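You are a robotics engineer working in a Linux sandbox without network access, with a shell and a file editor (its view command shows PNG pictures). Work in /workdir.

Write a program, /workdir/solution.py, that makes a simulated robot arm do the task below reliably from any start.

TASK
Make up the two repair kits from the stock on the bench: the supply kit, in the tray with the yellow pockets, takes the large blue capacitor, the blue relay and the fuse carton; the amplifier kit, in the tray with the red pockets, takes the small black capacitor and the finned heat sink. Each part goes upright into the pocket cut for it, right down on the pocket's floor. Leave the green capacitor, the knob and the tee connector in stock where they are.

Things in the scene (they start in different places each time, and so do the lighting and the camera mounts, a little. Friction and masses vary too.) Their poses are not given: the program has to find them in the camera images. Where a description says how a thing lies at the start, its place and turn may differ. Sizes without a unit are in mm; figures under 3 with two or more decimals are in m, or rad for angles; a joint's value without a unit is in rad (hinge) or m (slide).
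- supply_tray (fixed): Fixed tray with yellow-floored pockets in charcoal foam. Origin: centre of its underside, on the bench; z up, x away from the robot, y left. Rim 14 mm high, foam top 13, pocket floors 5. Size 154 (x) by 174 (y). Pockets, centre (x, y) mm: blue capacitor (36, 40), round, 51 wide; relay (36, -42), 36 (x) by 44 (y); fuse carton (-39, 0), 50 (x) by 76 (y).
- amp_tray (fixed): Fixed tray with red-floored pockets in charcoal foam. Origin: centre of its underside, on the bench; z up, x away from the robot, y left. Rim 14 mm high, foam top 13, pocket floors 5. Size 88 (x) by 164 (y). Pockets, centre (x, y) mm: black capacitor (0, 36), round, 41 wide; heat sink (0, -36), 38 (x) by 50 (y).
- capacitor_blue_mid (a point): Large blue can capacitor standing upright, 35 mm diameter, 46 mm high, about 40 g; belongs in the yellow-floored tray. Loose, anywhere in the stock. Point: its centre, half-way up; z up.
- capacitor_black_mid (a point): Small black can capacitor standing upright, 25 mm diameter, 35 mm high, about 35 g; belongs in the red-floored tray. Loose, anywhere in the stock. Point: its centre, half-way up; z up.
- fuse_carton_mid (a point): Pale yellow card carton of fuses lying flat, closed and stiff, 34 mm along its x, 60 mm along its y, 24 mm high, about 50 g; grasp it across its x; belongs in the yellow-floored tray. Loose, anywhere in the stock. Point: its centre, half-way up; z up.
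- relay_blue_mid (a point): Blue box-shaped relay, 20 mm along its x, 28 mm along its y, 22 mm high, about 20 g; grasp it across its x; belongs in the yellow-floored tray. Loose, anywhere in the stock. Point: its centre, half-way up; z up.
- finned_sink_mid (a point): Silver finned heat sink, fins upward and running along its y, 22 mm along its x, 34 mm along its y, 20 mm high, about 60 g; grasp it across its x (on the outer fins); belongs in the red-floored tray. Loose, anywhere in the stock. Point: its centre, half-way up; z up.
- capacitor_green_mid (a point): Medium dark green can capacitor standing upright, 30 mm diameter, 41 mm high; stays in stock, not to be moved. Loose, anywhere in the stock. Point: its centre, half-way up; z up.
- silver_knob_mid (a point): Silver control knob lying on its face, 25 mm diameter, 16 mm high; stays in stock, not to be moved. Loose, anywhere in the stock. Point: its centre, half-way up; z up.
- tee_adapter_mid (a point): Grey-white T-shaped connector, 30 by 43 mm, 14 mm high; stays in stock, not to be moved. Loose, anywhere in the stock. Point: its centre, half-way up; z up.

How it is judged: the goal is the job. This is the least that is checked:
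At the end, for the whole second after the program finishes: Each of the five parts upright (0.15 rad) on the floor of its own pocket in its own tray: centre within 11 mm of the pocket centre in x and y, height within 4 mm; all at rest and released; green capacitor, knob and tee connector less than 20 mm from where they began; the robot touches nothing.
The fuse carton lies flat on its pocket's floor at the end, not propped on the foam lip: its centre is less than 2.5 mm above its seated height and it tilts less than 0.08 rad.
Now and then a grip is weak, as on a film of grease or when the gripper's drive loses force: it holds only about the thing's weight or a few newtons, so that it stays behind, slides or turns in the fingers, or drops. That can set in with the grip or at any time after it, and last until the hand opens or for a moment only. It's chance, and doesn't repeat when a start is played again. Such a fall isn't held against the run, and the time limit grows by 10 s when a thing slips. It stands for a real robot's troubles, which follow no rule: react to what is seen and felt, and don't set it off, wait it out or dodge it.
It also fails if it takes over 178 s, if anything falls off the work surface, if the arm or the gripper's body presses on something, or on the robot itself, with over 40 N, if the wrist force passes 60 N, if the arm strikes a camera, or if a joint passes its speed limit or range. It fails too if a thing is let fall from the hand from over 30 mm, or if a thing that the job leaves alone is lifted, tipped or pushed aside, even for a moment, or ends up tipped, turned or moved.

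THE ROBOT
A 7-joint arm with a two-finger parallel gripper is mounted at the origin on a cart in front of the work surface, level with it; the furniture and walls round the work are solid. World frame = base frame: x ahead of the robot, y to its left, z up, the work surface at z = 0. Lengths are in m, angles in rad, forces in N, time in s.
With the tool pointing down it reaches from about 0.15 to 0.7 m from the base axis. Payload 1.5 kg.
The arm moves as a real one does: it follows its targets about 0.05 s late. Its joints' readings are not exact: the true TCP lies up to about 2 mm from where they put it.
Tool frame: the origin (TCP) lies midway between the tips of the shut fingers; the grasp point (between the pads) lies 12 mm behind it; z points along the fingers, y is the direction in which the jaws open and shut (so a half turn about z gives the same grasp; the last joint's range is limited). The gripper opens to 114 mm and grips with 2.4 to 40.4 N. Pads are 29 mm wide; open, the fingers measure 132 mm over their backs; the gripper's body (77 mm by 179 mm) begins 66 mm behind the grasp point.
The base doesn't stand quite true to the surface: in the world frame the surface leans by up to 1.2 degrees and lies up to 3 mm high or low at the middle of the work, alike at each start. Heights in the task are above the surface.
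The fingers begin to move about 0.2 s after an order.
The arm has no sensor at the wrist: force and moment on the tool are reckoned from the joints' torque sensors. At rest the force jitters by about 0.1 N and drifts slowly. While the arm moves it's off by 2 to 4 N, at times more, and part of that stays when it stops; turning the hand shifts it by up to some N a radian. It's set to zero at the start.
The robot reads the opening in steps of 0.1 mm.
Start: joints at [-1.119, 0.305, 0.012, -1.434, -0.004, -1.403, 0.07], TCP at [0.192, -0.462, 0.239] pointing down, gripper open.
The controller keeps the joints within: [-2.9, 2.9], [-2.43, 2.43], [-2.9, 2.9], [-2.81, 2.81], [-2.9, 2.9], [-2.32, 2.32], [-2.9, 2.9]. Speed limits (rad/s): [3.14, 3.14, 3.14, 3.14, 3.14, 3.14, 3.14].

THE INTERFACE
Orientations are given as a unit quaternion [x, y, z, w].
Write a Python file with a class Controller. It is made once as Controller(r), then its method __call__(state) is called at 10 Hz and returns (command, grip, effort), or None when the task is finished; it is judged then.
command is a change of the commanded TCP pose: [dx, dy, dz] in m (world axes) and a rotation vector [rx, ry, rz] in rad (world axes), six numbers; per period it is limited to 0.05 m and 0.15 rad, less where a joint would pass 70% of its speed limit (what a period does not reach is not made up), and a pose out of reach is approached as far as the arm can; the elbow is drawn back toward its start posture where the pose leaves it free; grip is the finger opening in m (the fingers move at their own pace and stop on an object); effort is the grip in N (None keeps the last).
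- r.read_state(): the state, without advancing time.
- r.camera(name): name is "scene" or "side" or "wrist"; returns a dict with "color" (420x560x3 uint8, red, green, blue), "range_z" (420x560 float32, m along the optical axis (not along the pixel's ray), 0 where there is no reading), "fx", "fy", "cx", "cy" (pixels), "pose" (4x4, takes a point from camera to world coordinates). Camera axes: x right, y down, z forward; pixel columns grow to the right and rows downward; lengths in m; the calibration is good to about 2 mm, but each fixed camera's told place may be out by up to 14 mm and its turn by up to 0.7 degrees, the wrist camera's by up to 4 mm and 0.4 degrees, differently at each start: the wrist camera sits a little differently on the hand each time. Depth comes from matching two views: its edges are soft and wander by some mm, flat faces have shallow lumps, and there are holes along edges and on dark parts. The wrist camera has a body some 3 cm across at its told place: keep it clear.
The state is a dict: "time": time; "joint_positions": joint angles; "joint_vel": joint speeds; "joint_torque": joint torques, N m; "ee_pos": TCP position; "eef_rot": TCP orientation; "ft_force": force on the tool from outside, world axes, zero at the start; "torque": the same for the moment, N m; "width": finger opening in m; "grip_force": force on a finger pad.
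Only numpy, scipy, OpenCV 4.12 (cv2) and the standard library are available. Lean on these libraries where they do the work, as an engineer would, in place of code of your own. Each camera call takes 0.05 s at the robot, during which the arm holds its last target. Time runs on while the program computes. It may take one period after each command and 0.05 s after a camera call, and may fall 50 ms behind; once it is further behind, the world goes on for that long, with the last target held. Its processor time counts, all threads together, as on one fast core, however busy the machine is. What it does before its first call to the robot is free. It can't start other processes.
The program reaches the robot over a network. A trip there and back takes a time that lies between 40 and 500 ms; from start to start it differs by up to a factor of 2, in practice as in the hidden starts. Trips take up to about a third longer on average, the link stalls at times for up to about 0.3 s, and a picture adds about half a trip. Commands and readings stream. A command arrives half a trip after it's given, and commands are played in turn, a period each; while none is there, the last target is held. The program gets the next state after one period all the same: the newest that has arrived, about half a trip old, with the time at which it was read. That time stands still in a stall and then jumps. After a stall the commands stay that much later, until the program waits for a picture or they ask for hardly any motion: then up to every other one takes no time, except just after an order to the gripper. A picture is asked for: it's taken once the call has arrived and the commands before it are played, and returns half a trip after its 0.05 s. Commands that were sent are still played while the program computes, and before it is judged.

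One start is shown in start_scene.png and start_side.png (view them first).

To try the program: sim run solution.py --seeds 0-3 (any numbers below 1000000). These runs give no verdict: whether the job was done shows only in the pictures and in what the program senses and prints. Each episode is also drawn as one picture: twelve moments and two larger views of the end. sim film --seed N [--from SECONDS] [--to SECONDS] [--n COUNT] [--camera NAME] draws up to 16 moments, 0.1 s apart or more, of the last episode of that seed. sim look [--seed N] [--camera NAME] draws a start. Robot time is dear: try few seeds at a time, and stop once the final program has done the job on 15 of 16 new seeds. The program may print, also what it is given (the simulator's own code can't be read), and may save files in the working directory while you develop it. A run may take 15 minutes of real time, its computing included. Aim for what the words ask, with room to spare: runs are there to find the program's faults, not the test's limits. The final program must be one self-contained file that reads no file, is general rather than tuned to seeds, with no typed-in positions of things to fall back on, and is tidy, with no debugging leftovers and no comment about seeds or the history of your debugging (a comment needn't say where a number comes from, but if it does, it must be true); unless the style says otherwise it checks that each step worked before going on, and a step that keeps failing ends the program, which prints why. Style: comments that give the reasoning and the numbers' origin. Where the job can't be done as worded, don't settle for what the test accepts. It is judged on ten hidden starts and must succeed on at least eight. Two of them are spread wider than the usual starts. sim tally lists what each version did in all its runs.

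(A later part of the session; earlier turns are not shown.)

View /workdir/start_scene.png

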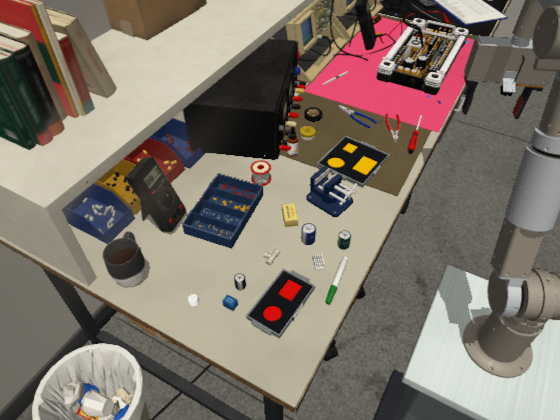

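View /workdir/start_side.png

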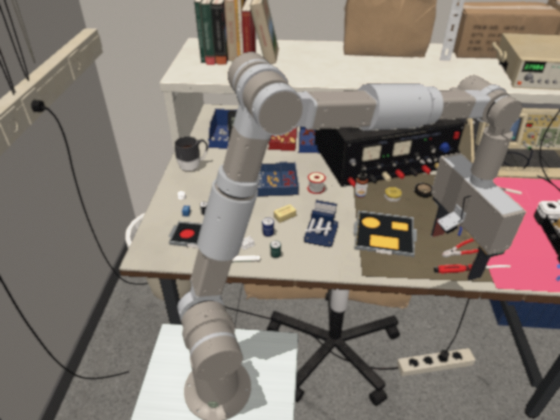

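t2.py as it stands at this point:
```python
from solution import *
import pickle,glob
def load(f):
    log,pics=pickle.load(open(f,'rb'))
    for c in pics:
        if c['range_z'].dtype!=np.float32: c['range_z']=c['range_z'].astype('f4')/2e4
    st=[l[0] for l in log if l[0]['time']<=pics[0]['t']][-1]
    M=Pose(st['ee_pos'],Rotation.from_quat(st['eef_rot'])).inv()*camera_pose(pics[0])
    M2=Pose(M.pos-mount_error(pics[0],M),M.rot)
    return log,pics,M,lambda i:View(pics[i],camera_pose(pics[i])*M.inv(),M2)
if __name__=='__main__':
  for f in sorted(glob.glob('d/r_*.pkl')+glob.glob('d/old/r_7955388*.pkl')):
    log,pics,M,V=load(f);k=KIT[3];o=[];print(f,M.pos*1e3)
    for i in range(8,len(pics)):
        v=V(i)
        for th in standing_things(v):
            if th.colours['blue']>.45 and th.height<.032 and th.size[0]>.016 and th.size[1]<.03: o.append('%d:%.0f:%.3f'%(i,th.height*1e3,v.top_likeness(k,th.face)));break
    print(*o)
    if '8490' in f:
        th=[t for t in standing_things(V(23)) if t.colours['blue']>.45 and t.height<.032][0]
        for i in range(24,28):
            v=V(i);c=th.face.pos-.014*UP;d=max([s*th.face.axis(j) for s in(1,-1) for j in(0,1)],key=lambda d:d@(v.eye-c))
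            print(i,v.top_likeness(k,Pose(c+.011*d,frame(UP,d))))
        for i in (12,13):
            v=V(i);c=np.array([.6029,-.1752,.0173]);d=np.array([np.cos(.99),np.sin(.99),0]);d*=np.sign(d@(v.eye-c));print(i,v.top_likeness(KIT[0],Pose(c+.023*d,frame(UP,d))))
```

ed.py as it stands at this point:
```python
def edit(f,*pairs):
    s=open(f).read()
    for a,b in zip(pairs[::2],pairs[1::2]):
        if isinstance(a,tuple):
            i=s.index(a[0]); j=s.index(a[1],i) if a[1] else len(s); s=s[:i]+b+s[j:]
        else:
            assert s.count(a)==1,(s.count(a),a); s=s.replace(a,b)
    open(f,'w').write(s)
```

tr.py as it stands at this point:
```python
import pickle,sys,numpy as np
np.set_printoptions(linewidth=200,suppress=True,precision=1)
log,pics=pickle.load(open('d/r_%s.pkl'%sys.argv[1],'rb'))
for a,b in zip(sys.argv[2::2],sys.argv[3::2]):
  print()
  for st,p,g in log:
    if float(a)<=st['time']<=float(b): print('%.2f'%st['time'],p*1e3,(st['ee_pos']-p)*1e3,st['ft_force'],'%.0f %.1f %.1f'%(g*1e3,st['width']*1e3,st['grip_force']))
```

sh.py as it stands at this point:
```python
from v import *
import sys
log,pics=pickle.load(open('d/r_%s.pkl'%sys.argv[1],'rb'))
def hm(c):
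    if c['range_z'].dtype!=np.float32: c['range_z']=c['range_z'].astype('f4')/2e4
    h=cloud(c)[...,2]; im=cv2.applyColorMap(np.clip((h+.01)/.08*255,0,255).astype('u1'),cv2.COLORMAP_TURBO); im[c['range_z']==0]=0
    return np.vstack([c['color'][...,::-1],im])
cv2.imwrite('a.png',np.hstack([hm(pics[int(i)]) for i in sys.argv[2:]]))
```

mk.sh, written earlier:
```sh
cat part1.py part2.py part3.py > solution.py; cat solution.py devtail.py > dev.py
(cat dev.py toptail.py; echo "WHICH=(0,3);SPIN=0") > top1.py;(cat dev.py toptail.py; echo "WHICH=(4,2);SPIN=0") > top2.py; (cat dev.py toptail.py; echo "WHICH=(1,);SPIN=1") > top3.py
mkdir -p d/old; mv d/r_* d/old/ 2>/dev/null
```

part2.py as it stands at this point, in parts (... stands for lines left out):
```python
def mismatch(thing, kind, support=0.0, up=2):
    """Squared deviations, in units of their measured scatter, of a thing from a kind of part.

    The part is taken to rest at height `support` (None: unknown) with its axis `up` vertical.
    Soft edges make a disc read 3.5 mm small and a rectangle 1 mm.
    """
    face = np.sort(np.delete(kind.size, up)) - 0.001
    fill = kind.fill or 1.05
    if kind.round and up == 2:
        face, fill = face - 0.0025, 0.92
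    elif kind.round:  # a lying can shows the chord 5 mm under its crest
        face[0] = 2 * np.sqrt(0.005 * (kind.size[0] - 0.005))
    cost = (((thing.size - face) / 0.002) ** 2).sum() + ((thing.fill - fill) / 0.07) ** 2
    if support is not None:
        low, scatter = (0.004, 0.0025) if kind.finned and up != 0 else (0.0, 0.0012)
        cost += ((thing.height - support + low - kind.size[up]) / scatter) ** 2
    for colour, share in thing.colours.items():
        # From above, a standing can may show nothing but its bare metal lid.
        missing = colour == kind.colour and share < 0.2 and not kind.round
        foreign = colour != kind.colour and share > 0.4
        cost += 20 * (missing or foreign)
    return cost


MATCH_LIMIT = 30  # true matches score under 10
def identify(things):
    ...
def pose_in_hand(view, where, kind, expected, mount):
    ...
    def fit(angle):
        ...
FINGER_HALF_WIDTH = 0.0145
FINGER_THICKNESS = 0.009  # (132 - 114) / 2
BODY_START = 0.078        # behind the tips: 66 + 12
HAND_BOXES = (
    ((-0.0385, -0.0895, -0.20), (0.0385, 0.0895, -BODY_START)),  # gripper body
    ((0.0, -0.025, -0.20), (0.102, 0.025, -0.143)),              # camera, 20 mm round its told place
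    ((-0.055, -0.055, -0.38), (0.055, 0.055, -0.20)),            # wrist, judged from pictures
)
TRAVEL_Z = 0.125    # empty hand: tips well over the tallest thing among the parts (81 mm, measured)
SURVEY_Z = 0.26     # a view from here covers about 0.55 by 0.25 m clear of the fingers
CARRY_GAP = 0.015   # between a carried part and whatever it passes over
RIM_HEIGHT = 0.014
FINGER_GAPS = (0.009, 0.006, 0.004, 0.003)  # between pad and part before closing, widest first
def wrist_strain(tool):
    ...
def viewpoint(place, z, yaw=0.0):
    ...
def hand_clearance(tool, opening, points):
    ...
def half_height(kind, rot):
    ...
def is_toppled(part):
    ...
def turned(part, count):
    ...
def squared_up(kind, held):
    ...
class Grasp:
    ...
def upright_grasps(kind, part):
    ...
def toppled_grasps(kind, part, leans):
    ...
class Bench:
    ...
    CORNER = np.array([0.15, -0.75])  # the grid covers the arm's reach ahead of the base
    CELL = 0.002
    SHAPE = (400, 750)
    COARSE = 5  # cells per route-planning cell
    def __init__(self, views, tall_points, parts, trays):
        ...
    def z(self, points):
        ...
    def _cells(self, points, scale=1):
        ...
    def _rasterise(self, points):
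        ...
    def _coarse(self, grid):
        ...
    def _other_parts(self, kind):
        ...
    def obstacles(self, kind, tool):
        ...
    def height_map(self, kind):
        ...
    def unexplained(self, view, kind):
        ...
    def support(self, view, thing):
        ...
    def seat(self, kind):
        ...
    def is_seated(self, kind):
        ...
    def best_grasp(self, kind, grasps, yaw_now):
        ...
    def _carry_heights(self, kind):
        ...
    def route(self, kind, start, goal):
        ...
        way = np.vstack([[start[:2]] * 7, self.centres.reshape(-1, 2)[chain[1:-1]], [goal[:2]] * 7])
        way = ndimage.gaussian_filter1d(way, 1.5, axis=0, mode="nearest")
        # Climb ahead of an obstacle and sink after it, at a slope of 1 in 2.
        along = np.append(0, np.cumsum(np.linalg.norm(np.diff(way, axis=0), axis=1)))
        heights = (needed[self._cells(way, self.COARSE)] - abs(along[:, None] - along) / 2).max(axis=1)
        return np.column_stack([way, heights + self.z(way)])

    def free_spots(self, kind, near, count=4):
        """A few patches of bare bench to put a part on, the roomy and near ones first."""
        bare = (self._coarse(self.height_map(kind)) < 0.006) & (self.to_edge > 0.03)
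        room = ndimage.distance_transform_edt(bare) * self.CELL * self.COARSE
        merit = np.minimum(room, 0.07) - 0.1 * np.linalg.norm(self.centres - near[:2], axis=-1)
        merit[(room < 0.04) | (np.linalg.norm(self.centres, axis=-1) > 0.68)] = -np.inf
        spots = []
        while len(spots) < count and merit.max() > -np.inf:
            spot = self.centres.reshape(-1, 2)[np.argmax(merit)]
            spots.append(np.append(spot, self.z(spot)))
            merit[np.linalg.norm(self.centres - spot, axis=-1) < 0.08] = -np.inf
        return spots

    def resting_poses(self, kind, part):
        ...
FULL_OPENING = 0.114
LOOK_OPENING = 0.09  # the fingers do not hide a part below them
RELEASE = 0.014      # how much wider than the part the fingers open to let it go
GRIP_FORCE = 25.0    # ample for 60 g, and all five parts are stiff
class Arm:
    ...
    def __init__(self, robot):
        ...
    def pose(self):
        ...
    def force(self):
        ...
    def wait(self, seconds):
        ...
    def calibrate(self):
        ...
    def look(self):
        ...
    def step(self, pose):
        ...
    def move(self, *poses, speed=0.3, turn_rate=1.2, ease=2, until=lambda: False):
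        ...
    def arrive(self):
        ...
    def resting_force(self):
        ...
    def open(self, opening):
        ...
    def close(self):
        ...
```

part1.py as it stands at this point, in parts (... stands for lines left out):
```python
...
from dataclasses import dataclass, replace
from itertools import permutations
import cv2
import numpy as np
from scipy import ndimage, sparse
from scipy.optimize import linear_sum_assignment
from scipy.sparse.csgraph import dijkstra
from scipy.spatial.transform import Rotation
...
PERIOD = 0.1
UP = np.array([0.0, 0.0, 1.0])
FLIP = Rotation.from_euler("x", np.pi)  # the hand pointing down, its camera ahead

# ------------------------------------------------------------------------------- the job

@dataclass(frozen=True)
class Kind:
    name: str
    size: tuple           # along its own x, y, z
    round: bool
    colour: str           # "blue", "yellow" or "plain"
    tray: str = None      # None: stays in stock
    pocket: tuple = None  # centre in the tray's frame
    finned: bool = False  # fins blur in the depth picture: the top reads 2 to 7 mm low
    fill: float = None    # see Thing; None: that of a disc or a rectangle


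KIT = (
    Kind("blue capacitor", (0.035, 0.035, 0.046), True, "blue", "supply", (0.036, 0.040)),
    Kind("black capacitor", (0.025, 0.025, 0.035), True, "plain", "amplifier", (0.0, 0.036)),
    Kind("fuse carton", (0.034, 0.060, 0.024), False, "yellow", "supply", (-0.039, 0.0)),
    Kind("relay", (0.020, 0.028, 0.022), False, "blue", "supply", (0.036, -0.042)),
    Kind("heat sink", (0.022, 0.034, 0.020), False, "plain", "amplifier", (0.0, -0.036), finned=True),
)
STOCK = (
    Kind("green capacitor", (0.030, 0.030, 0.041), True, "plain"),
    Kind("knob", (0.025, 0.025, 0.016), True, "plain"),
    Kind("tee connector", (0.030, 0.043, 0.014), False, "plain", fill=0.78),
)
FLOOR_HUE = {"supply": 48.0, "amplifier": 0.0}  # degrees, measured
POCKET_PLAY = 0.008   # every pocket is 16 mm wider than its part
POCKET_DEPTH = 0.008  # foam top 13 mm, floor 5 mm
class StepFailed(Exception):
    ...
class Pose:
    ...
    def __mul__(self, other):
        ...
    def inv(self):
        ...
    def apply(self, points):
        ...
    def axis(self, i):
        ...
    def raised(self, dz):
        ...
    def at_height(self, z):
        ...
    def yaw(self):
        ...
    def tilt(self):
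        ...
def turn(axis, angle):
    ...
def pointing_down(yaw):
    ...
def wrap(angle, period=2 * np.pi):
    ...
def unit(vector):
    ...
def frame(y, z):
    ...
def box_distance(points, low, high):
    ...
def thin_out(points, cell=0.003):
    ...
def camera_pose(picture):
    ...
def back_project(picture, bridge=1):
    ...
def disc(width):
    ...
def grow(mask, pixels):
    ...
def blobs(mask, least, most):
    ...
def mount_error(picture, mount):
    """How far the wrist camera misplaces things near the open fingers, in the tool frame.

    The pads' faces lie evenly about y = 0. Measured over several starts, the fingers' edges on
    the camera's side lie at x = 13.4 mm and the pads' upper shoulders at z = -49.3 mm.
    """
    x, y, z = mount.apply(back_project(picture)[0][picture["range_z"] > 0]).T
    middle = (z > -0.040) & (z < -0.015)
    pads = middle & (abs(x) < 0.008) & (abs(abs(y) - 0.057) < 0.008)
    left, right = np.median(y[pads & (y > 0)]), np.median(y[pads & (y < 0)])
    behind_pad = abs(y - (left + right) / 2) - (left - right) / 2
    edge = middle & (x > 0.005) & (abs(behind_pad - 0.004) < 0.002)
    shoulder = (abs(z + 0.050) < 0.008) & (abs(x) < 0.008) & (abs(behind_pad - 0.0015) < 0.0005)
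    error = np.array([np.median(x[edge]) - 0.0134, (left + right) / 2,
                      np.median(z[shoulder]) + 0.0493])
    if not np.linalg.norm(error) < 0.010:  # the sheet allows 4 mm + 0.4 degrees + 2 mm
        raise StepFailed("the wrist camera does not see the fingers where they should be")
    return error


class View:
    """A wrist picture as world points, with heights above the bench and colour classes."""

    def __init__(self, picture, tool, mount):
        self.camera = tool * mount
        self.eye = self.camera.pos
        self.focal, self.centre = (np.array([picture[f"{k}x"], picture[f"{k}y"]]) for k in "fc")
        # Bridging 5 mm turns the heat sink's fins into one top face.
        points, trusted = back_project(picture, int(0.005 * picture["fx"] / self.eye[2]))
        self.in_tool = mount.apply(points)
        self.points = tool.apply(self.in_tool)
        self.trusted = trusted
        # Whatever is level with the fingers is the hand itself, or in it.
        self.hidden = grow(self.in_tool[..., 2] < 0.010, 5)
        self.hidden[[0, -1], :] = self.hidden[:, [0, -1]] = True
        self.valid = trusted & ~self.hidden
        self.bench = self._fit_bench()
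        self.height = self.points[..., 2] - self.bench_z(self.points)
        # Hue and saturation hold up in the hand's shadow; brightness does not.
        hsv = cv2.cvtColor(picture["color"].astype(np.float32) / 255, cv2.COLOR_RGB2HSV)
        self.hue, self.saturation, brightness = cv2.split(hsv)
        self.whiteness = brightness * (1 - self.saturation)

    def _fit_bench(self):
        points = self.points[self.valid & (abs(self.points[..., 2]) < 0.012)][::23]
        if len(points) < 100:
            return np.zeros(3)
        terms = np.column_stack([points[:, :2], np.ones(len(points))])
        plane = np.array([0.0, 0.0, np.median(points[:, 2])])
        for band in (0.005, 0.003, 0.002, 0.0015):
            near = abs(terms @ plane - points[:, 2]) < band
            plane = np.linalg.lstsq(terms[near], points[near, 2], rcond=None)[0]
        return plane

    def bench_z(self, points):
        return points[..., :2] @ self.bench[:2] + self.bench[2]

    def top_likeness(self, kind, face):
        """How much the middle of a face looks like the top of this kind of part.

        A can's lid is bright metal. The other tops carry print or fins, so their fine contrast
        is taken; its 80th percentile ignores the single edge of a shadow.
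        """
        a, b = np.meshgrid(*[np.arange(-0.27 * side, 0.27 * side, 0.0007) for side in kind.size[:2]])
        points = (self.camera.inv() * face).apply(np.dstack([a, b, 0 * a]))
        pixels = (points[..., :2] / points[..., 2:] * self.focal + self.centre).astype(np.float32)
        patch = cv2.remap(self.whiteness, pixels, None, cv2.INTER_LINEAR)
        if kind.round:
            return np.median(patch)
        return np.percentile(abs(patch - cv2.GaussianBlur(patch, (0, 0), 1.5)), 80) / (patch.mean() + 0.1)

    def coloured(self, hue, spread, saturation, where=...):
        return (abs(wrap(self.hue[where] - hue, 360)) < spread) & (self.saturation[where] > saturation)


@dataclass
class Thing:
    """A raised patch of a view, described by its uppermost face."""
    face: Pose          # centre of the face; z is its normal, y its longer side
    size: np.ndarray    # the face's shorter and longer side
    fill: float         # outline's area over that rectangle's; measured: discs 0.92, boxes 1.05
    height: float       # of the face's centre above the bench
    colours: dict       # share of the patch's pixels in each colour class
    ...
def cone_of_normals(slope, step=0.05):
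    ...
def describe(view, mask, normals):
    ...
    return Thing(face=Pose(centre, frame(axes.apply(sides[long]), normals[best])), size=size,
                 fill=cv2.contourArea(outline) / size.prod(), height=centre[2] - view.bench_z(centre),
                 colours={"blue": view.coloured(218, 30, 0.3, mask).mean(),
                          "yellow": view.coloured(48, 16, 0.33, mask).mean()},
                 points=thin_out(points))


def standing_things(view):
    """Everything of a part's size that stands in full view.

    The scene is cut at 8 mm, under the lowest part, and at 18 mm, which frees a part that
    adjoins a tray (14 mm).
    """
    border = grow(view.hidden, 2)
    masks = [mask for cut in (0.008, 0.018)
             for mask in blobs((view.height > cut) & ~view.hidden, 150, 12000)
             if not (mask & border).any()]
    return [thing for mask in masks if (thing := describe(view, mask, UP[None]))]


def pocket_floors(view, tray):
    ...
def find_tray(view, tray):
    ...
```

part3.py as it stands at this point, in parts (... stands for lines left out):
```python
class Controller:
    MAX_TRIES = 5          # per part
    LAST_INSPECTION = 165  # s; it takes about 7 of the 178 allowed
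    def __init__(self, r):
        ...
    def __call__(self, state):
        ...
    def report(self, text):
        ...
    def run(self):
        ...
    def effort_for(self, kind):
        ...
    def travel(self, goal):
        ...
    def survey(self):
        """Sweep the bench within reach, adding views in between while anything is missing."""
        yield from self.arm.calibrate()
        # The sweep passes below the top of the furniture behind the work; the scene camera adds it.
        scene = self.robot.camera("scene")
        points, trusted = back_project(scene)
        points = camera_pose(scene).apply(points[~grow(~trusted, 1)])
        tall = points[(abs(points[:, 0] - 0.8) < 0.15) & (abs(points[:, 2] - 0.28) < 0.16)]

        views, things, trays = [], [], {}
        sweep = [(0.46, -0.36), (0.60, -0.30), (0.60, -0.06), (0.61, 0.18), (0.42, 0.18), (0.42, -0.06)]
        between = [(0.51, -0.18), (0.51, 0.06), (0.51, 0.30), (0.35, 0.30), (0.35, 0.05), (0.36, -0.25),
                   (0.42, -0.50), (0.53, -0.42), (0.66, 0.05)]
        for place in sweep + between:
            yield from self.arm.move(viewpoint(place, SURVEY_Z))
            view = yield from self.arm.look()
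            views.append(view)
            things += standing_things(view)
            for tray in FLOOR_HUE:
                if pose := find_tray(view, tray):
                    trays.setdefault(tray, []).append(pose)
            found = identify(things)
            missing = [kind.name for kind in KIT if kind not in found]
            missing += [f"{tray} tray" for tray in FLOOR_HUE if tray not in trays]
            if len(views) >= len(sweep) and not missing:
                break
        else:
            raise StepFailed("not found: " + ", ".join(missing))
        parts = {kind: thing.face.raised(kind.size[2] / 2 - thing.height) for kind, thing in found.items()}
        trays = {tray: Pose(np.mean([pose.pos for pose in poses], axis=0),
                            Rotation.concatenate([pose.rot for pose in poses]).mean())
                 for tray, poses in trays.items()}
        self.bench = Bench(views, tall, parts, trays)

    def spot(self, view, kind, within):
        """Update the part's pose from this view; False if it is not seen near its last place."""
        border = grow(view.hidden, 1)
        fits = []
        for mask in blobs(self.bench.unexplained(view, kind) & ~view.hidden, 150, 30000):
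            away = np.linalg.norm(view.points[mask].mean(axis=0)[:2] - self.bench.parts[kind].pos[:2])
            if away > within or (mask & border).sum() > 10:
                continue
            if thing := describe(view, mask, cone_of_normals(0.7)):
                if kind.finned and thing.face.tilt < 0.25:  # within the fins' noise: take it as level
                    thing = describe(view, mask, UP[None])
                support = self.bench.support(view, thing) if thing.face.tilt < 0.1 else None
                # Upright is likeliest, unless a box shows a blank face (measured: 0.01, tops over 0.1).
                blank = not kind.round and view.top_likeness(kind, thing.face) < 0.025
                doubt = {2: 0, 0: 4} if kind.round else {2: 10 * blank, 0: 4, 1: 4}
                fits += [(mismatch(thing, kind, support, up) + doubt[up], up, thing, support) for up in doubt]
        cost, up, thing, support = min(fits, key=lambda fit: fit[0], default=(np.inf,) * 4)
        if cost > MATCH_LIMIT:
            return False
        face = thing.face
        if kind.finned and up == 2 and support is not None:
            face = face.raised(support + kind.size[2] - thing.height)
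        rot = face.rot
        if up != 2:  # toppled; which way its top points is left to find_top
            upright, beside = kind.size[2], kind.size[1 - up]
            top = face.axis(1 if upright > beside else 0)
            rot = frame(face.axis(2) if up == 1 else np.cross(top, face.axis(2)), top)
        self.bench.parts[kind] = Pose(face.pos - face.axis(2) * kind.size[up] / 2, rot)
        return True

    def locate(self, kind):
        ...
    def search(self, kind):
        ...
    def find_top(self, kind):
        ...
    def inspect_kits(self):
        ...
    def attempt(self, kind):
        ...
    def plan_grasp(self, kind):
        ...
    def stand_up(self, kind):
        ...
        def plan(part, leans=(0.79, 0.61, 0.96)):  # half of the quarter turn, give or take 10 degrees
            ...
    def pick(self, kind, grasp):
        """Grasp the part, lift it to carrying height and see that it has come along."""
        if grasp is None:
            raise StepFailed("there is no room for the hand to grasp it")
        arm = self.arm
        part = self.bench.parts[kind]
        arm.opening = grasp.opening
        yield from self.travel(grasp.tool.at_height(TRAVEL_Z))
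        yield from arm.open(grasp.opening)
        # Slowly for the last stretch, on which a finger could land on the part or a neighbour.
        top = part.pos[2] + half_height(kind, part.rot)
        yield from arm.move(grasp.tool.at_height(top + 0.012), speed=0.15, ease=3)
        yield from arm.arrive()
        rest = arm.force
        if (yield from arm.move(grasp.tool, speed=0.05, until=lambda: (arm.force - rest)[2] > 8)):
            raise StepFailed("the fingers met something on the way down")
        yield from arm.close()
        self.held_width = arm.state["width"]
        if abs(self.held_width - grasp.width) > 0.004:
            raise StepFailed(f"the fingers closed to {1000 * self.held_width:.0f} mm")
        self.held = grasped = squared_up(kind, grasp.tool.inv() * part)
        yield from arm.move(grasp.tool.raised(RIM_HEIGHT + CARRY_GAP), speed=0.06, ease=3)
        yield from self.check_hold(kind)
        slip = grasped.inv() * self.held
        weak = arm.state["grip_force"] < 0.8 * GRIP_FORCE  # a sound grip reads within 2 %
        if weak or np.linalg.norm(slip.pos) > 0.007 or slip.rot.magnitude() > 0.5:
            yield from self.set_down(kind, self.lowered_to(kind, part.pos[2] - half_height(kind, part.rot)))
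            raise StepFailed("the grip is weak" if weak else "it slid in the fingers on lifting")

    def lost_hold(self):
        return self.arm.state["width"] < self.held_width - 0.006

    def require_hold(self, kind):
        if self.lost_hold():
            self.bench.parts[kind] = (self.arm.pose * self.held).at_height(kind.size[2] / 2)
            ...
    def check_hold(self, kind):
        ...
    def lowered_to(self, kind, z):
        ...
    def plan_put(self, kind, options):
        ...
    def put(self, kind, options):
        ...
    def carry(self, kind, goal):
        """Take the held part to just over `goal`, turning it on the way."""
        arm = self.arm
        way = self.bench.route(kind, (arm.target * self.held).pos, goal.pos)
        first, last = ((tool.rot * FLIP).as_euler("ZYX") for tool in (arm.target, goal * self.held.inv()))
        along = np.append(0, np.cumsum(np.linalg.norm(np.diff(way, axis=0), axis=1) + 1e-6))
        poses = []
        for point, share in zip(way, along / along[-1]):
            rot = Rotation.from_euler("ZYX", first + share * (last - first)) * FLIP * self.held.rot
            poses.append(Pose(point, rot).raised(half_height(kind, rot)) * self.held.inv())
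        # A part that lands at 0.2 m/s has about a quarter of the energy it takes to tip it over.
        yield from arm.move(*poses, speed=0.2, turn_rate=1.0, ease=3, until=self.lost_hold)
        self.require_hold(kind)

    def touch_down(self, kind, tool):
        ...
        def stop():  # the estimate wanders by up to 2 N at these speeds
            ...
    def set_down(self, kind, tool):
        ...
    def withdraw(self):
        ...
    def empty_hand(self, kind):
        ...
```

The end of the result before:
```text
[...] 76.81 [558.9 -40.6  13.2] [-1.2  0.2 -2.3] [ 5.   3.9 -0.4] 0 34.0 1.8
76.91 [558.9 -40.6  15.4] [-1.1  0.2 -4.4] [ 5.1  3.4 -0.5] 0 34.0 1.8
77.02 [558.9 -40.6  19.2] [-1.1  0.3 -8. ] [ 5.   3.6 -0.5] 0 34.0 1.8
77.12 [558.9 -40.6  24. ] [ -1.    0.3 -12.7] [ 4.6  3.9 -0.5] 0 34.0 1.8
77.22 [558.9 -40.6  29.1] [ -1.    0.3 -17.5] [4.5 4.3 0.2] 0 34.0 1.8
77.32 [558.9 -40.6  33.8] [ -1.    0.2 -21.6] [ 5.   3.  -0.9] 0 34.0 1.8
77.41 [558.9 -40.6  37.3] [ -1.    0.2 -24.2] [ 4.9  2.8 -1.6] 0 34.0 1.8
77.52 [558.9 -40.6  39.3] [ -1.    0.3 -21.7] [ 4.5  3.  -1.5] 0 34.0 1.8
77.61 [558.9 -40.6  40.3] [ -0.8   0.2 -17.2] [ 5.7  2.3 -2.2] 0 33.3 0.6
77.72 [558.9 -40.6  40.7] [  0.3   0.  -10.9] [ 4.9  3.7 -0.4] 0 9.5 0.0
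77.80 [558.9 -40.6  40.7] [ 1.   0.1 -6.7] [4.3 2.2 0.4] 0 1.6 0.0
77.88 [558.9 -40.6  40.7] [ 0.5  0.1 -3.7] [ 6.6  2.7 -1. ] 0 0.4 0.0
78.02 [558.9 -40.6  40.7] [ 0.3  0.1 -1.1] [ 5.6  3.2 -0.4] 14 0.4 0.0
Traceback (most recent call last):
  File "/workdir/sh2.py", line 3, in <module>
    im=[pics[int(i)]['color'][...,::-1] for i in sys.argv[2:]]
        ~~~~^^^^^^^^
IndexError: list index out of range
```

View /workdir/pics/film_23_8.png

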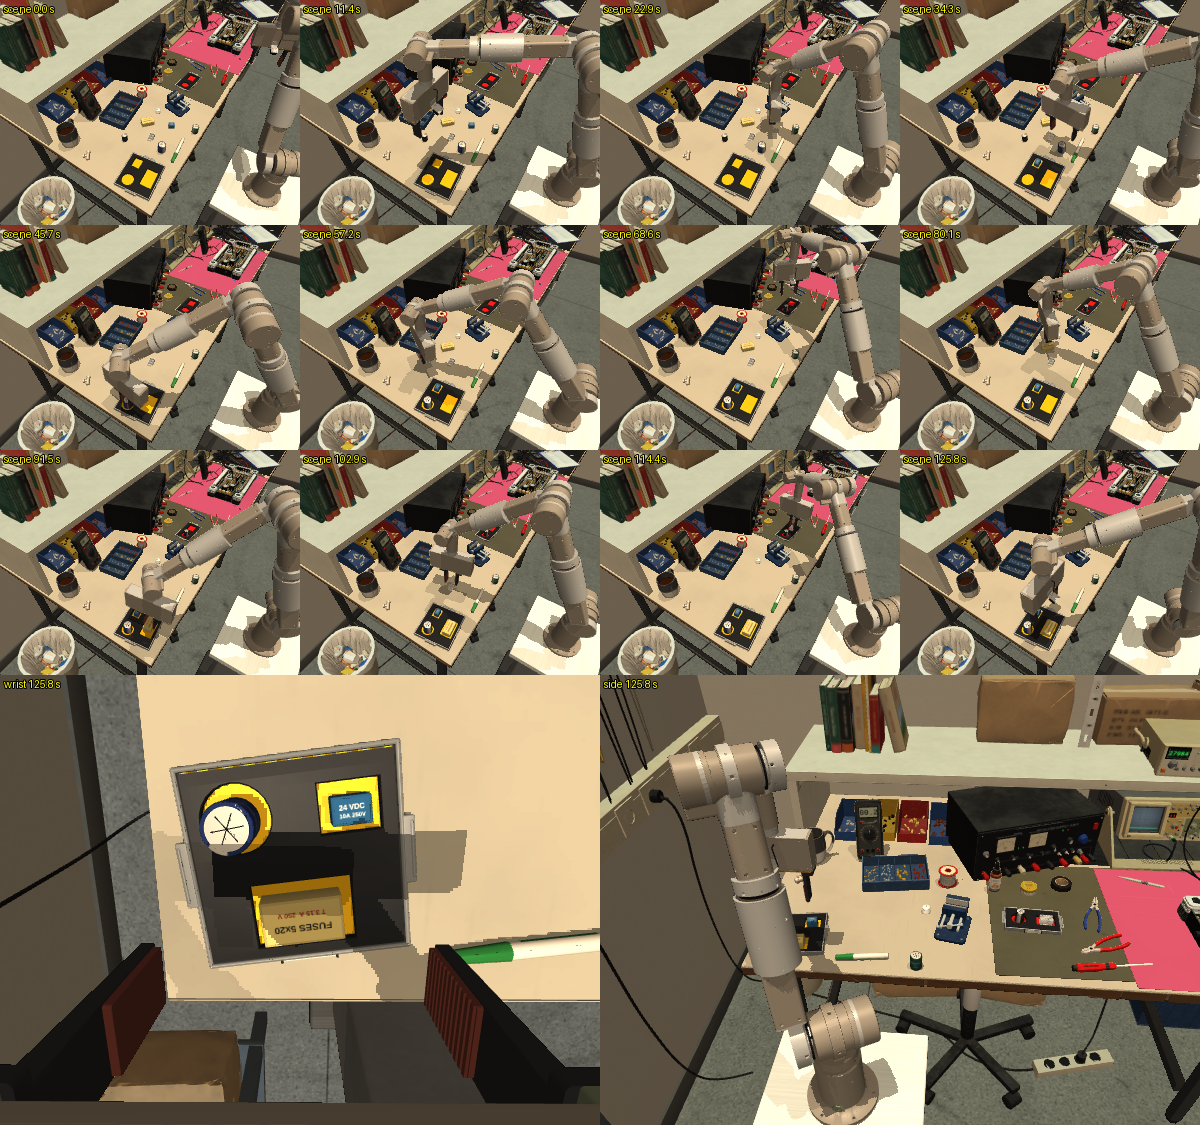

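```bash
cd /workdir; cat > t3.py <<'E'
from t2 import *
import re
for f in sorted(glob.glob('d/r_*.pkl'))[:4]+['d/old/r_86013437.pkl','d/old/r_84900483.pkl']:
    log,pics,M,V=load(f);o=[]
    for l in open(f[:-3]+'txt'):
        m=re.search(r'spot pic (\d+) (heat sink|fuse carton|relay) True \[(.*?)\].*tilt (\S+)',l)
        if not m: continue
        v=V(int(m[1]));p=np.array(m[3].split(),float)/1e3;k=[k for k in KIT if k.name==m[2]][0]
        face=Pose(p+k.size[2]/2*UP,Rotation.identity());k=replace(k,size=(k.size[0],)*3);r=[];G=cv2.GaussianBlur
        for sg in (1.5,3):
            cv2.GaussianBlur=lambda a,b,c:G(a,b,sg); r.append(v.top_likeness(k,face)); cv2.GaussianBlur=G
        o.append('%s%s %.3f/%.3f'%(k.name[0],'LYING' if float(m[4])>1 else '',*r))
    print(*sorted(o))
E
python3 t3.py
python3 - <<'E'
from ed import edit
edit('part2.py',
'''    cost = (((thing.size - face) / 0.002) ** 2).sum() +''','''    scatter = 0.005 if kind.fill else 0.002  # more than one rectangle fits round a tee
    cost = (((thing.size - face) / scatter) ** 2).sum() +''',
('    for colour, share in','\n\nMATCH'),'''    # From above, a standing can may show nothing but its bare metal lid.
    wrong_colour = thing.blue < 0.2 and not kind.round if kind.blue else thing.blue > 0.4
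    return cost + 20 * wrong_colour
''',
'''    def free_spots(self, kind, near, count=4):
        """A few patches of bare bench to put a part on, the roomy and near ones first."""
        bare = (self._coarse(self.height_map(kind)) < 0.006) & (self.to_edge > 0.03)
        room = ndimage.distance_transform_edt(bare) * self.CELL * self.COARSE
''','''    def _room(self, kind):
        """For each coarse cell, the radius of bare bench round it."""
        bare = (self._coarse(self.height_map(kind)) < 0.006) & (self.to_edge > 0.03)
        return ndimage.distance_transform_edt(bare) * self.CELL * self.COARSE

    def free_test(self, kind):
        """A quick test of whether the part could be put down, and grasped again, under a point."""
        free = self._room(kind) > 0.045
        return lambda point: free[self._cells(point, self.COARSE)]

    def free_spots(self, kind, near, count=4):
        """A few patches of bare bench to put a part on, the roomy and near ones first."""
        room = self._room(kind)
''')
edit('part1.py',
'''    round: bool
    colour: str           # "blue", "yellow" or "plain"
''','','''    finned: bool''','''    round: bool = False
    blue: bool = False
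    finned: bool''',
('KIT = (','FLOOR_HUE'),'''KIT = (
    Kind("blue capacitor", (0.035, 0.035, 0.046), "supply", (0.036, 0.040), round=True, blue=True),
    Kind("black capacitor", (0.025, 0.025, 0.035), "amplifier", (0.0, 0.036), round=True),
    Kind("fuse carton", (0.034, 0.060, 0.024), "supply", (-0.039, 0.0)),
    Kind("relay", (0.020, 0.028, 0.022), "supply", (0.036, -0.042), blue=True),
    Kind("heat sink", (0.022, 0.034, 0.020), "amplifier", (0.0, -0.036), finned=True),
)
STOCK = (
    Kind("green capacitor", (0.030, 0.030, 0.041), round=True),
    Kind("knob", (0.025, 0.025, 0.016), round=True),
    Kind("tee connector", (0.030, 0.043, 0.014), fill=0.78),
)
''',
"    colours: dict       # share of the patch's pixels in each colour class","    blue: float         # share of the patch's pixels that are blue",
('                 colours={','\n\n\ndef standing'),"                 blue=view.coloured(218, 30, 0.3, mask).mean(), points=thin_out(points))")
edit('part3.py',
('        sweep = [','        for place in'),'''        sweep = [(0.45, -0.38), (0.60, -0.30), (0.60, -0.06), (0.61, 0.18), (0.42, 0.20), (0.40, 0.0), (0.37, -0.20)]
        between = [(0.51, -0.18), (0.51, 0.06), (0.66, 0.05), (0.62, 0.28), (0.51, 0.30), (0.34, 0.30),
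                   (0.34, 0.10), (0.35, -0.38), (0.42, -0.52), (0.53, -0.42)]
''',
'''            if len(views) >= len(sweep) and not missing:
                break
        else:
''','''            if len(views) >= len(sweep) and not missing and all(kind in found for kind in STOCK):
                break
        if missing:
''',
'''        weak = arm.state["grip_force"] < 0.8 * GRIP_FORCE  # a sound grip reads within 2 %
''','''        weak = self.weak_hold()
''',
'''    def lost_hold(self):''','''    def weak_hold(self):
        return self.arm.state["grip_force"] < 0.8 * GRIP_FORCE  # a sound grip reads within 2 %

    def lost_hold(self):''',
'''        # A part that lands at''','''        is_free = self.bench.free_test(kind)

        def stop():  # a fading grip ends the trip over the first bare patch of bench
            return self.lost_hold() or (self.weak_hold() and is_free(arm.target.pos))

        # A part that lands at''',
'''        yield from arm.move(*poses, speed=0.2, turn_rate=1.0, ease=3, until=self.lost_hold)
        self.require_hold(kind)
''','''        if (yield from arm.move(*poses, speed=0.2, turn_rate=1.0, ease=3, until=stop)):
            self.require_hold(kind)
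            yield from self.set_down(kind, self.lowered_to(kind, self.bench.z(arm.target.pos)))
            raise StepFailed("the grip faded on the way")
''')
E
cat > droptail.py <<'E'

# test rig: let go for a moment somewhere along two of the carries
_D=Controller
class Controller(_D):
    n=0; at=None
    def carry(s,k,goal):
        if s.n==0: s.rng=np.random.default_rng(); s.which=s.rng.choice(6,2,replace=False)
        if s.n in s.which:
            d=np.linalg.norm(goal.pos-s.arm.target.pos); s.at=len(s.log)+int(s.rng.uniform(0,d/.02+8))
        s.n+=1
        yield from super().carry(k,goal)
    def weak_hold(s): return super().weak_hold()
    def __call__(s,st):
        o=super().__call__(st)
        if o and s.at and s.held and s.at<=len(s.log)<s.at+3:
            if len(s.log)==s.at: s.note('=== rig drop')
            return o[0],s.held_width+.003,o[2]
        return o
E
echo 'cat dev.py droptail.py > drop.py' >> mk.sh
```

```text
f 0.069/0.102 f 0.081/0.111 f 0.081/0.132 h 0.029/0.037 h 0.078/0.104 h 0.180/0.241 r 0.213/0.312 r 0.215/0.312 r 0.267/0.392
f 0.050/0.073 f 0.067/0.097 f 0.069/0.101 h 0.036/0.044 h 0.101/0.121 h 0.212/0.275 r 0.166/0.238 r 0.195/0.278 r 0.212/0.316
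f 0.072/0.108 f 0.088/0.149 f 0.092/0.148 h 0.022/0.027 h 0.064/0.088 h 0.111/0.147 r 0.170/0.247 r 0.202/0.311 r 0.269/0.378
f 0.066/0.090 f 0.067/0.102 f 0.068/0.098 f 0.074/0.110 h 0.030/0.036 h 0.053/0.068 h 0.101/0.132 r 0.218/0.325 r 0.238/0.337 r 0.251/0.369
f 0.067/0.094 f 0.068/0.093 f 0.088/0.122 h 0.094/0.130 h 0.095/0.132 h 0.106/0.156 h 0.115/0.145 hLYING 0.038/0.099
r 0.151/0.215 r 0.160/0.224 r 0.212/0.284 rLYING 0.007/0.008
```

```bash
cd /workdir; python3 - <<'E'
from ed import edit
edit('part2.py',"(0.004, 0.0025) if kind.finned and up != 0","(0.0045, 0.002) if kind.finned and up != 0")
edit('part3.py',"unless a box shows a blank face (measured: 0.01, tops over 0.1).","unless the print is missing (measured: blank 0.01, print 0.05 up).",
"blank = not kind.round and","blank = not (kind.round or kind.finned) and","thing.face) < 0.025","thing.face) < 0.02")
E
sh mk.sh; sim run drop.py --seeds 12-17; grep -h -A3 "rig drop" d/r_*.txt
```

```text
seed 12: ran (132.94 s, 1.93 s of it while the program computed)
  peaks (forces smoothed over 0.04 s; joint_speed as a share of its limit): {'wrist_N': 11.82, 'joint_speed': 0.42}
  printed:
      41.2 s  heat sink: it slipped out of the fingers
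      71.6 s  blue capacitor: it slipped out of the fingers
     131.4 s  both kits are complete
    log 92518257 [0.2, 0.4, 1.2, 0.8, 1.3, 0.1, 1.1, 0.2]
seed 13: ran (150.62 s, 1.8 s of it while the program computed)
  peaks (forces smoothed over 0.04 s; joint_speed as a share of its limit): {'wrist_N': 13.93, 'joint_speed': 0.57}
  printed:
      42.8 s  blue capacitor: it slipped out of the fingers
      91.9 s  fuse carton: it slipped out of the fingers
     106.0 s  fuse carton: it slipped out of the fingers
     149.1 s  both kits are complete
    log 92516682 [0.8, 0.1, 0.7, 0.9, 1.4, 0.3, 0.9, 3.5]
seed 14: ran (105.45 s, 2.23 s of it while the program computed)
  peaks (forces smoothed over 0.04 s; joint_speed as a share of its limit): {'wrist_N': 10.93, 'joint_speed': 0.51}
  printed:
      59.2 s  blue capacitor: it slipped out of the fingers
      99.0 s  fuse carton: there is no room for the hand to grasp it
     100.2 s  fuse carton: there is no room for the hand to grasp it
     101.3 s  fuse carton: there is no room for the hand to grasp it
     102.5 s  fuse carton: there is no room for the hand to grasp it
     103.9 s  fuse carton: there is no room for the hand to grasp it
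     103.9 s  stopped: the fuse carton is not in its pocket after 5 tries
    log 92516367 [0.0, 0.1, 0.5, 0.8, 0.6, 0.5, 0.5, 0.3]
seed 15: ran (172.68 s, 2.18 s of it while the program computed)
  peaks (forces smoothed over 0.04 s; joint_speed as a share of its limit): {'wrist_N': 13.93, 'joint_speed': 0.76}
  printed:
      41.4 s  fuse carton: it slipped out of the fingers
      88.4 s  relay: it slipped out of the fingers
      95.7 s  relay: toppled, standing it up
     106.2 s  relay: as it lies in the fingers, the hand has no room to put it down
     115.1 s  relay: toppled, standing it up
     171.2 s  both kits are complete
    log 92515420 [0.3, 0.2, 0.9, 0.4, 1.6, 1.1, 1.0, 0.4]
seed 16: ran (177.13 s, 2.73 s of it while the program computed)
  peaks (forces smoothed over 0.04 s; joint_speed as a share of its limit): {'wrist_N': 11.81, 'joint_speed': 0.68}
  printed:
      28.2 s  fuse carton: the grip is weak
      54.8 s  heat sink: it slipped out of the fingers
      80.9 s  relay: it slipped out of the fingers
      87.4 s  relay: toppled, standing it up
      99.4 s  relay: it slipped out of the fingers
     103.2 s  relay: toppled, standing it up
    log 93759198 [0.4, 0.5, 0.7, 0.9, 2.3, 0.4, 2.1, 0.1]
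     175.7 s  both kits are complete
    log 93759198 [0.4, 0.5, 0.7, 0.9, 2.3, 0.4, 2.1, 0.1]
seed 17: ran (161.27 s, 1.93 s of it while the program computed)
  peaks (forces smoothed over 0.04 s; joint_speed as a share of its limit): {'wrist_N': 11.77, 'joint_speed': 0.41}
  printed:
      61.2 s  relay: it slipped out of the fingers
      75.0 s  relay: it slipped out of the fingers
      90.7 s  relay: the grip is weak
     104.2 s  relay: the grip is weak
     159.7 s  both kits are complete
    log 93896796 [0.3, 0.7, 0.7, 0.3, 2.1, 0.1, 0.7, 0.2]
seed 12 drawn, picture: /workdir/pics/film_29_12.png
seed 13 drawn, picture: /workdir/pics/film_29_13.png
seed 14 drawn, picture: /workdir/pics/film_29_14.png
seed 15 drawn, picture: /workdir/pics/film_29_15.png
seed 16 drawn, picture: /workdir/pics/film_29_16.png
seed 17 drawn, picture: /workdir/pics/film_29_17.png
6 run
  87.5 === rig drop
  88.4 ## relay: it slipped out of the fingers
  92.1 spot pic 25 relay False [467.3 140.6  11. ] moved [0. 0. 0.] tilt 0.00 mark 0.07 cost -1.0 SEAT [22.9 -5.8 -5.9] yaw -0.22
  94.1 spot pic 26 relay True [513.3  91.5  10. ] moved [ 46.  -49.1  -1. ] tilt 1.57 mark 0.02 cost 1.0
--
  89.6 === rig drop
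  91.9 ## fuse carton: it slipped out of the fingers
  96.3 spot pic 25 fuse carton True [521.9  31.6  12.3] moved [43.2 32.   0.3] tilt 0.00 mark 0.06 cost 1.0
  97.6 spot pic 26 fuse carton True [521.6  31.7  12.6] moved [-0.3  0.1  0.3] tilt 0.00 mark 0.07 cost 1.0
--
 105.1 === rig drop
 106.0 ## fuse carton: it slipped out of the fingers
 110.1 spot pic 28 fuse carton True [ 377.9 -184.8   10.5] moved [-6.6 63.7 -1.5] tilt 0.00 mark 0.07 cost 0.7
 111.6 spot pic 29 fuse carton True [ 377.7 -185.3   10.5] moved [-0.2 -0.5  0. ] tilt 0.00 mark 0.06 cost 1.1
--
  40.3 === rig drop
  41.2 ## heat sink: it slipped out of the fingers
  46.0 spot pic 15 heat sink True [544.  108.1   9.9] moved [ 50.  -58.1  -0.1] tilt 0.00 mark 0.11 cost 0.8
  48.2 spot pic 16 heat sink True [544.5 106.8  10.3] moved [ 0.4 -1.4  0.4] tilt 0.00 mark 0.03 cost 0.7
--
  70.6 === rig drop
  71.6 ## blue capacitor: it slipped out of the fingers
  74.9 spot pic 22 blue capacitor True [ 594.1 -177.8   22.5] moved [17.4 59.3 -0.5] tilt 0.00 mark 0.62 cost 0.3
  76.2 spot pic 23 blue capacitor True [ 593.9 -177.    22.4] moved [-0.1  0.8 -0.1] tilt 0.00 mark 0.55 cost 0.6
--
  52.4 === rig drop
  54.8 ## heat sink: it slipped out of the fingers
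  58.6 spot pic 17 heat sink True [537.7 -30.    9.5] moved [ 6.3  3.4 -0.5] tilt 0.00 mark 0.08 cost 0.0
  58.6 grasp heat sink yaw -0.47 lean 0.00 open 40 room 9.0 pen 1.3
--
  59.0 === rig drop
  61.2 ## relay: it slipped out of the fingers
  65.1 spot pic 19 relay True [ 568.2 -116.3   12. ] moved [ 13.9 -54.8   1. ] tilt 0.00 mark 0.20 cost 0.5
  66.3 spot pic 20 relay True [ 568.7 -115.6   11.7] moved [ 0.6  0.7 -0.3] tilt 0.05 mark 0.26 cost 0.4
--
  74.0 === rig drop
  75.0 ## relay: it slipped out of the fingers
  78.6 spot pic 23 relay True [446.6 153.3  17. ] moved [ 9.1 -6.9  6. ] tilt 0.00 mark 0.22 cost 0.3 SEAT [ 8.8 -6.6  0.3] yaw -0.04
  78.6 grasp relay yaw 1.47 lean 0.00 open 38 room 8.0 pen 2.5
```

```bash
cd /workdir; head -1 d/r_92516367.txt; tail -4 d/r_92516367.txt; sed -n '/87.5 ===/,$p' d/r_92515420.txt | head -36;echo;  sed -n '/80.9 ##/,$p' d/r_93759198.txt | head -36; python3 tr.py 93896796 58.9 61.3; python3 sh.py 92516367 -1 4
```

View /workdir/a.png

```text
  14.7 survey [0.0, 0.1, 0.5, 0.8, 0.6, 0.5, 0.5, 0.3] 9 [('blue ca', [600.0, -104.0, 23.0]), ('black c', [408.0, -115.0, 15.0]), ('fuse ca', [633.0, -226.0, 12.0]), ('relay', [562.0, 107.0, 11.0]), ('heat si', [664.0, 155.0, 11.0]), ('green c', [418.0, -53.0, 19.0]), ('knob', [601.0, 181.0, 9.0]), ('tee con', [625.0, 262.0, 8.0])] [[499.0, -378.9, 2.8], [494.7, 222.0, 5.3]]
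 102.5 ## fuse carton: there is no room for the hand to grasp it
 103.9 spot pic 31 fuse carton True [ 633.1 -226.3   12.2] moved [0.1 0.1 0. ] tilt 0.00 mark 0.07 cost 0.9
 103.9 ## fuse carton: there is no room for the hand to grasp it
 103.9 ## stopped: the fuse carton is not in its pocket after 5 tries
  87.5 === rig drop
  88.4 ## relay: it slipped out of the fingers
  92.1 spot pic 25 relay False [467.3 140.6  11. ] moved [0. 0. 0.] tilt 0.00 mark 0.07 cost -1.0 SEAT [22.9 -5.8 -5.9] yaw -0.22
  94.1 spot pic 26 relay True [513.3  91.5  10. ] moved [ 46.  -49.1  -1. ] tilt 1.57 mark 0.02 cost 1.0
  95.7 spot pic 27 relay True [514.8  91.8  10.6] moved [1.5 0.3 0.7] tilt 1.57 mark 0.01 cost 0.6
  95.7 ## relay: toppled, standing it up
  97.4 marking pic 28 0.025
  99.4 marking pic 29 0.007
  99.4 grasp relay yaw -0.71 lean 0.61 open 46 room 9.0 pen 0.7
 106.2 hold pic 30 relay [-0.2  0.   4.3] d [-0.2  0.  -2.5] ang -0.02 w 27.5 F 25.0
 106.2 ## relay: as it lies in the fingers, the hand has no room to put it down
 108.2 hold pic 31 relay [-0.2  0.   4.1] d [-0.   0.  -0.2] ang -0.02 w 27.5 F 25.0
 110.7 touch relay 1.1 F 7.0
 115.1 spot pic 32 relay True [453.2  34.6   9.9] moved [-1.9 -0.1 -1.2] tilt 1.57 mark 0.01 cost 0.4
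 115.1 ## relay: toppled, standing it up
 116.8 marking pic 33 0.030
 119.0 marking pic 34 0.006
 119.0 grasp relay yaw -0.73 lean 0.79 open 46 room 9.0 pen 0.0
 125.9 hold pic 35 relay [-0.6  0.   1.9] d [-0.6  0.  -2.8] ang -0.02 w 27.6 F 25.0
 129.6 hold pic 36 relay [-1.1  0.   1.9] d [-0.5  0.  -0. ] ang 0.00 w 27.6 F 25.0
 132.2 touch relay 1.1 F 5.9
 137.6 spot pic 37 relay True [544.6  76.8  12.1] moved [-0.8  1.5  0. ] tilt 0.00 mark 0.16 cost 0.8
 137.6 grasp relay yaw -0.55 lean 0.00 open 38 room 9.0 pen 0.0
 145.6 hold pic 38 relay [ 1.   0.  -0.7] d [ 1.   0.  -0.7] ang 0.00 w 19.8 F 25.0
 148.8 hold pic 39 relay [ 1.   0.  -0.8] d [ 0.1  0.  -0.1] ang 0.00 w 19.8 F 25.0
 151.7 touch relay 0.1 F 9.6
 154.9 spot pic 40 relay True [444.7 150.   16.7] moved [-0.9 -0.7 -0.2] tilt 0.00 mark 0.17 cost 0.1 SEAT [-1.1 -1.1 -0.1] yaw -0.01
 154.9 ## relay: seated
 156.7 spot pic 41 blue capacitor True [663.7 213.4  24.7] moved [2.  0.2 0.3] tilt 0.00 mark 0.42 cost 0.2
 156.7 grasp blue capacitor yaw 0.47 lean 0.00 open 53 room 9.0 pen 0.0
 162.5 hold pic 42 blue capacitor [ 0.3  0.  -1.7] d [ 0.3  0.  -0.7] ang 0.00 w 34.5 F 25.0
 165.3 hold pic 43 blue capacitor [ 0.3  0.  -1.8] d [-0.   0.  -0.2] ang 0.00 w 34.5 F 25.0
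 168.1 touch blue capacitor -0.5 F 6.6
 171.2 spot pic 44 blue capacitor True [462.3 231.1  28.2] moved [-0.3 -0.1 -0.2] tilt 0.00 mark 0.55 cost 0.6 SEAT [-0.2 -0.1 -0.7] yaw 0.00
 171.2 ## blue capacitor: seated
 171.2 ## both kits are complete

  80.9 ## relay: it slipped out of the fingers
  84.8 spot pic 23 relay True [587.4  17.5  10.3] moved [41.2  6.5 -0.7] tilt 1.57 mark 0.01 cost 0.3
  87.4 spot pic 24 relay True [586.9  15.8  10.5] moved [-0.5 -1.7  0.2] tilt 1.57 mark 0.03 cost 0.2
  87.4 ## relay: toppled, standing it up
  89.4 marking pic 25 0.067
  91.6 marking pic 26 0.005
  91.6 grasp relay yaw -0.26 lean 0.00 open 46 room 9.0 pen 0.0
  99.4 ## relay: it slipped out of the fingers
 103.2 spot pic 28 relay True [585.1  10.8  10.5] moved [-1.8 -5.1 -0.5] tilt 1.57 mark 0.03 cost 0.1
 103.2 ## relay: toppled, standing it up
 105.2 marking pic 29 0.072
 107.3 marking pic 30 0.004
 107.3 grasp relay yaw -0.29 lean 0.61 open 34 room 1.2 pen 0.7
 113.8 hold pic 31 relay [-0.5  0.   4.3] d [-0.5  0.  -2.4] ang 0.00 w 27.5 F 25.0
 117.1 hold pic 32 relay [-0.9  0.   4.2] d [-0.3  0.  -0.1] ang 0.00 w 27.5 F 25.0
 119.9 touch relay 2.5 F 7.1
 124.9 spot pic 33 relay True [554.2   4.   11.5] moved [-1.  -1.  -0.5] tilt 0.00 mark 0.16 cost 0.5
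 124.9 grasp relay yaw 0.03 lean 0.00 open 38 room 9.0 pen 1.3
 130.7 hold pic 34 relay [1.5 0.  1.2] d [ 1.5  0.  -1.3] ang 0.02 w 19.8 F 25.0
 135.1 hold pic 35 relay [1.7 0.  1.3] d [0.2 0.  0.2] ang -0.02 w 19.8 F 25.0
 137.6 touch relay 1.6 F 6.0
 141.1 spot pic 36 relay True [ 530.2 -431.7   14.6] moved [-0.6  0.9 -0.4] tilt 0.00 mark 0.20 cost 1.6 SEAT [-0.4  0.7  1.2] yaw 0.02
 141.1 ## relay: seated
 143.8 spot pic 37 blue capacitor True [409.4  89.9  21.9] moved [ 0.9 -0.  -0.3] tilt 0.00 mark 0.56 cost 0.4
 143.8 grasp blue capacitor yaw -1.15 lean 0.00 open 53 room 9.0 pen 0.0
 149.4 hold pic 38 blue capacitor [-0.1  0.  -2.2] d [-0.1  0.  -1.2] ang 0.00 w 34.5 F 25.0
 153.5 hold pic 39 blue capacitor [-0.   0.  -2.1] d [0.  0.  0.2] ang 0.00 w 34.5 F 25.0
 156.1 touch blue capacitor 0.9 F 6.9
 159.2 spot pic 40 blue capacitor True [ 535.3 -350.9   26. ] moved [-0.8 -0.3 -0.3] tilt 0.00 mark 0.83 cost 0.4 SEAT [-0.9 -0.3  0.6] yaw 0.00
 159.2 ## blue capacitor: seated
 162.1 spot pic 41 black capacitor True [691.5 190.9  19. ] moved [2.  0.3 0.7] tilt 0.00 mark 0.37 cost 0.1
 162.1 grasp black capacitor yaw 0.65 lean 0.00 open 43 room 9.0 pen 0.0
 167.9 hold pic 42 black capacitor [ 1.1  0.  -8. ] d [ 1.1  0.  -1.5] ang 0.02 w 24.5 F 25.0
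 169.8 hold pic 43 black capacitor [ 1.1  0.  -8.1] d [ 0.  0. -0.] ang 0.00 w 24.5 F 25.0
 172.6 touch black capacitor 0.4 F 7.3
 175.7 spot pic 44 black capacitor True [565.7 198.2  23. ] moved [-0.1 -0.1 -0.5] tilt 0.00 mark 0.35 cost 0.3 SEAT [-0.2  0.  -0.1] yaw 0.00

58.90 [ 548.6 -135.5   40.2] [-1.1 -4.5  0.1] [-0.1 -0.3  0.8] 0 19.8 25.0
58.99 [ 549.7 -128.4   40. ] [ -2.2 -11.6   0.4] [-0.2 -0.2  0.8] 0 19.8 25.0
59.11 [ 551.3 -116.4   39.7] [ -3.8 -23.3   0.7] [-0.2 -0.4  0.2] 0 19.8 25.0
59.21 [ 552.7 -100.6   39.4] [ -4.9 -38.    1. ] [ 0.1 -1.2  1.1] 0 19.8 25.0
59.30 [553.8 -82.1  39.2] [ -5.4 -54.4   1.2] [ 0.6 -2.2  0.7] 0 19.8 25.0
59.40 [554.4 -62.2  39.1] [ -3.  -64.5   1.3] [ 0.6 -1.5  0.2] 0 19.8 25.0
59.51 [554.4 -62.2  38.2] [ -1.1 -47.4   1.7] [-0.3 -1.2  1.1] 0 22.3 0.0
59.58 [554.4 -62.2  35.6] [ -0.3 -33.6   3.9] [-0.4 -1.7 -0.3] 0 22.7 0.0
59.67 [554.4 -62.2  31. ] [  0.2 -15.3   8.1] [ 1.1 -1.9  2.7] 0 22.7 0.0
59.81 [554.4 -62.2  26.3] [ 0.9  9.2 12.1] [-0.6  3.2  1.3] 0 15.8 0.0
59.92 [554.4 -62.2  23.3] [ 1.1  2.3 15. ] [-0.4 -1.2  0.7] 0 4.2 0.0
60.01 [554.4 -62.2  22.2] [ 0.9 -0.3 14.1] [-2.  -2.3  1.9] 0 0.6 0.0
60.11 [554.4 -62.2  22.1] [0.8 0.7 8.7] [ 2.5 -1.8  1. ] 0 0.4 0.0
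60.21 [554.4 -62.2  22.1] [0.5 1.6 3.8] [ 0.1 -1.7  2. ] 0 0.4 0.0
60.27 [554.4 -62.2  22.1] [0.5 1.1 1.6] [ 0.6 -2.1  1.7] 0 0.4 0.0
60.40 [554.4 -62.2  22.1] [0.1 0.2 0.1] [-0.1 -2.   1. ] 0 0.4 0.0
60.50 [554.4 -62.2  22.1] [-0.2  0.1 -0.3] [-0.2 -2.2  1.6] 0 0.4 0.0
60.60 [554.4 -62.2  22.1] [-0.5  0.1 -0.5] [-0.7 -1.8  1.2] 0 0.4 0.0
60.72 [554.4 -62.2  22.1] [-0.7  0.1 -0.7] [-0.4 -2.   1.4] 0 0.4 0.0
60.82 [554.4 -62.2  22.1] [-0.9  0.2 -0.9] [-0.3 -1.3  0.7] 0 0.4 0.0
60.91 [554.4 -62.2  22.1] [-1.1  0.2 -1. ] [-0.6 -1.4  1.3] 0 0.4 0.0
61.01 [554.4 -62.2  22.1] [-1.3  0.2 -1.1] [-0.6 -1.4  1.5] 0 0.4 0.0
61.11 [554.4 -62.2  22.1] [-0.9  0.2 -0.9] [-0.4 -0.9  1.2] 0 0.4 0.0
61.21 [554.4 -62.2  22.1] [-0.6  0.2 -0.7] [-1.5 -0.7  1.3] 14 0.4 0.0
61.30 [554.4 -62.2  22.1] [-0.4  0.2 -0.5] [-1.7 -0.4  0.9] 14 0.4 0.0
```

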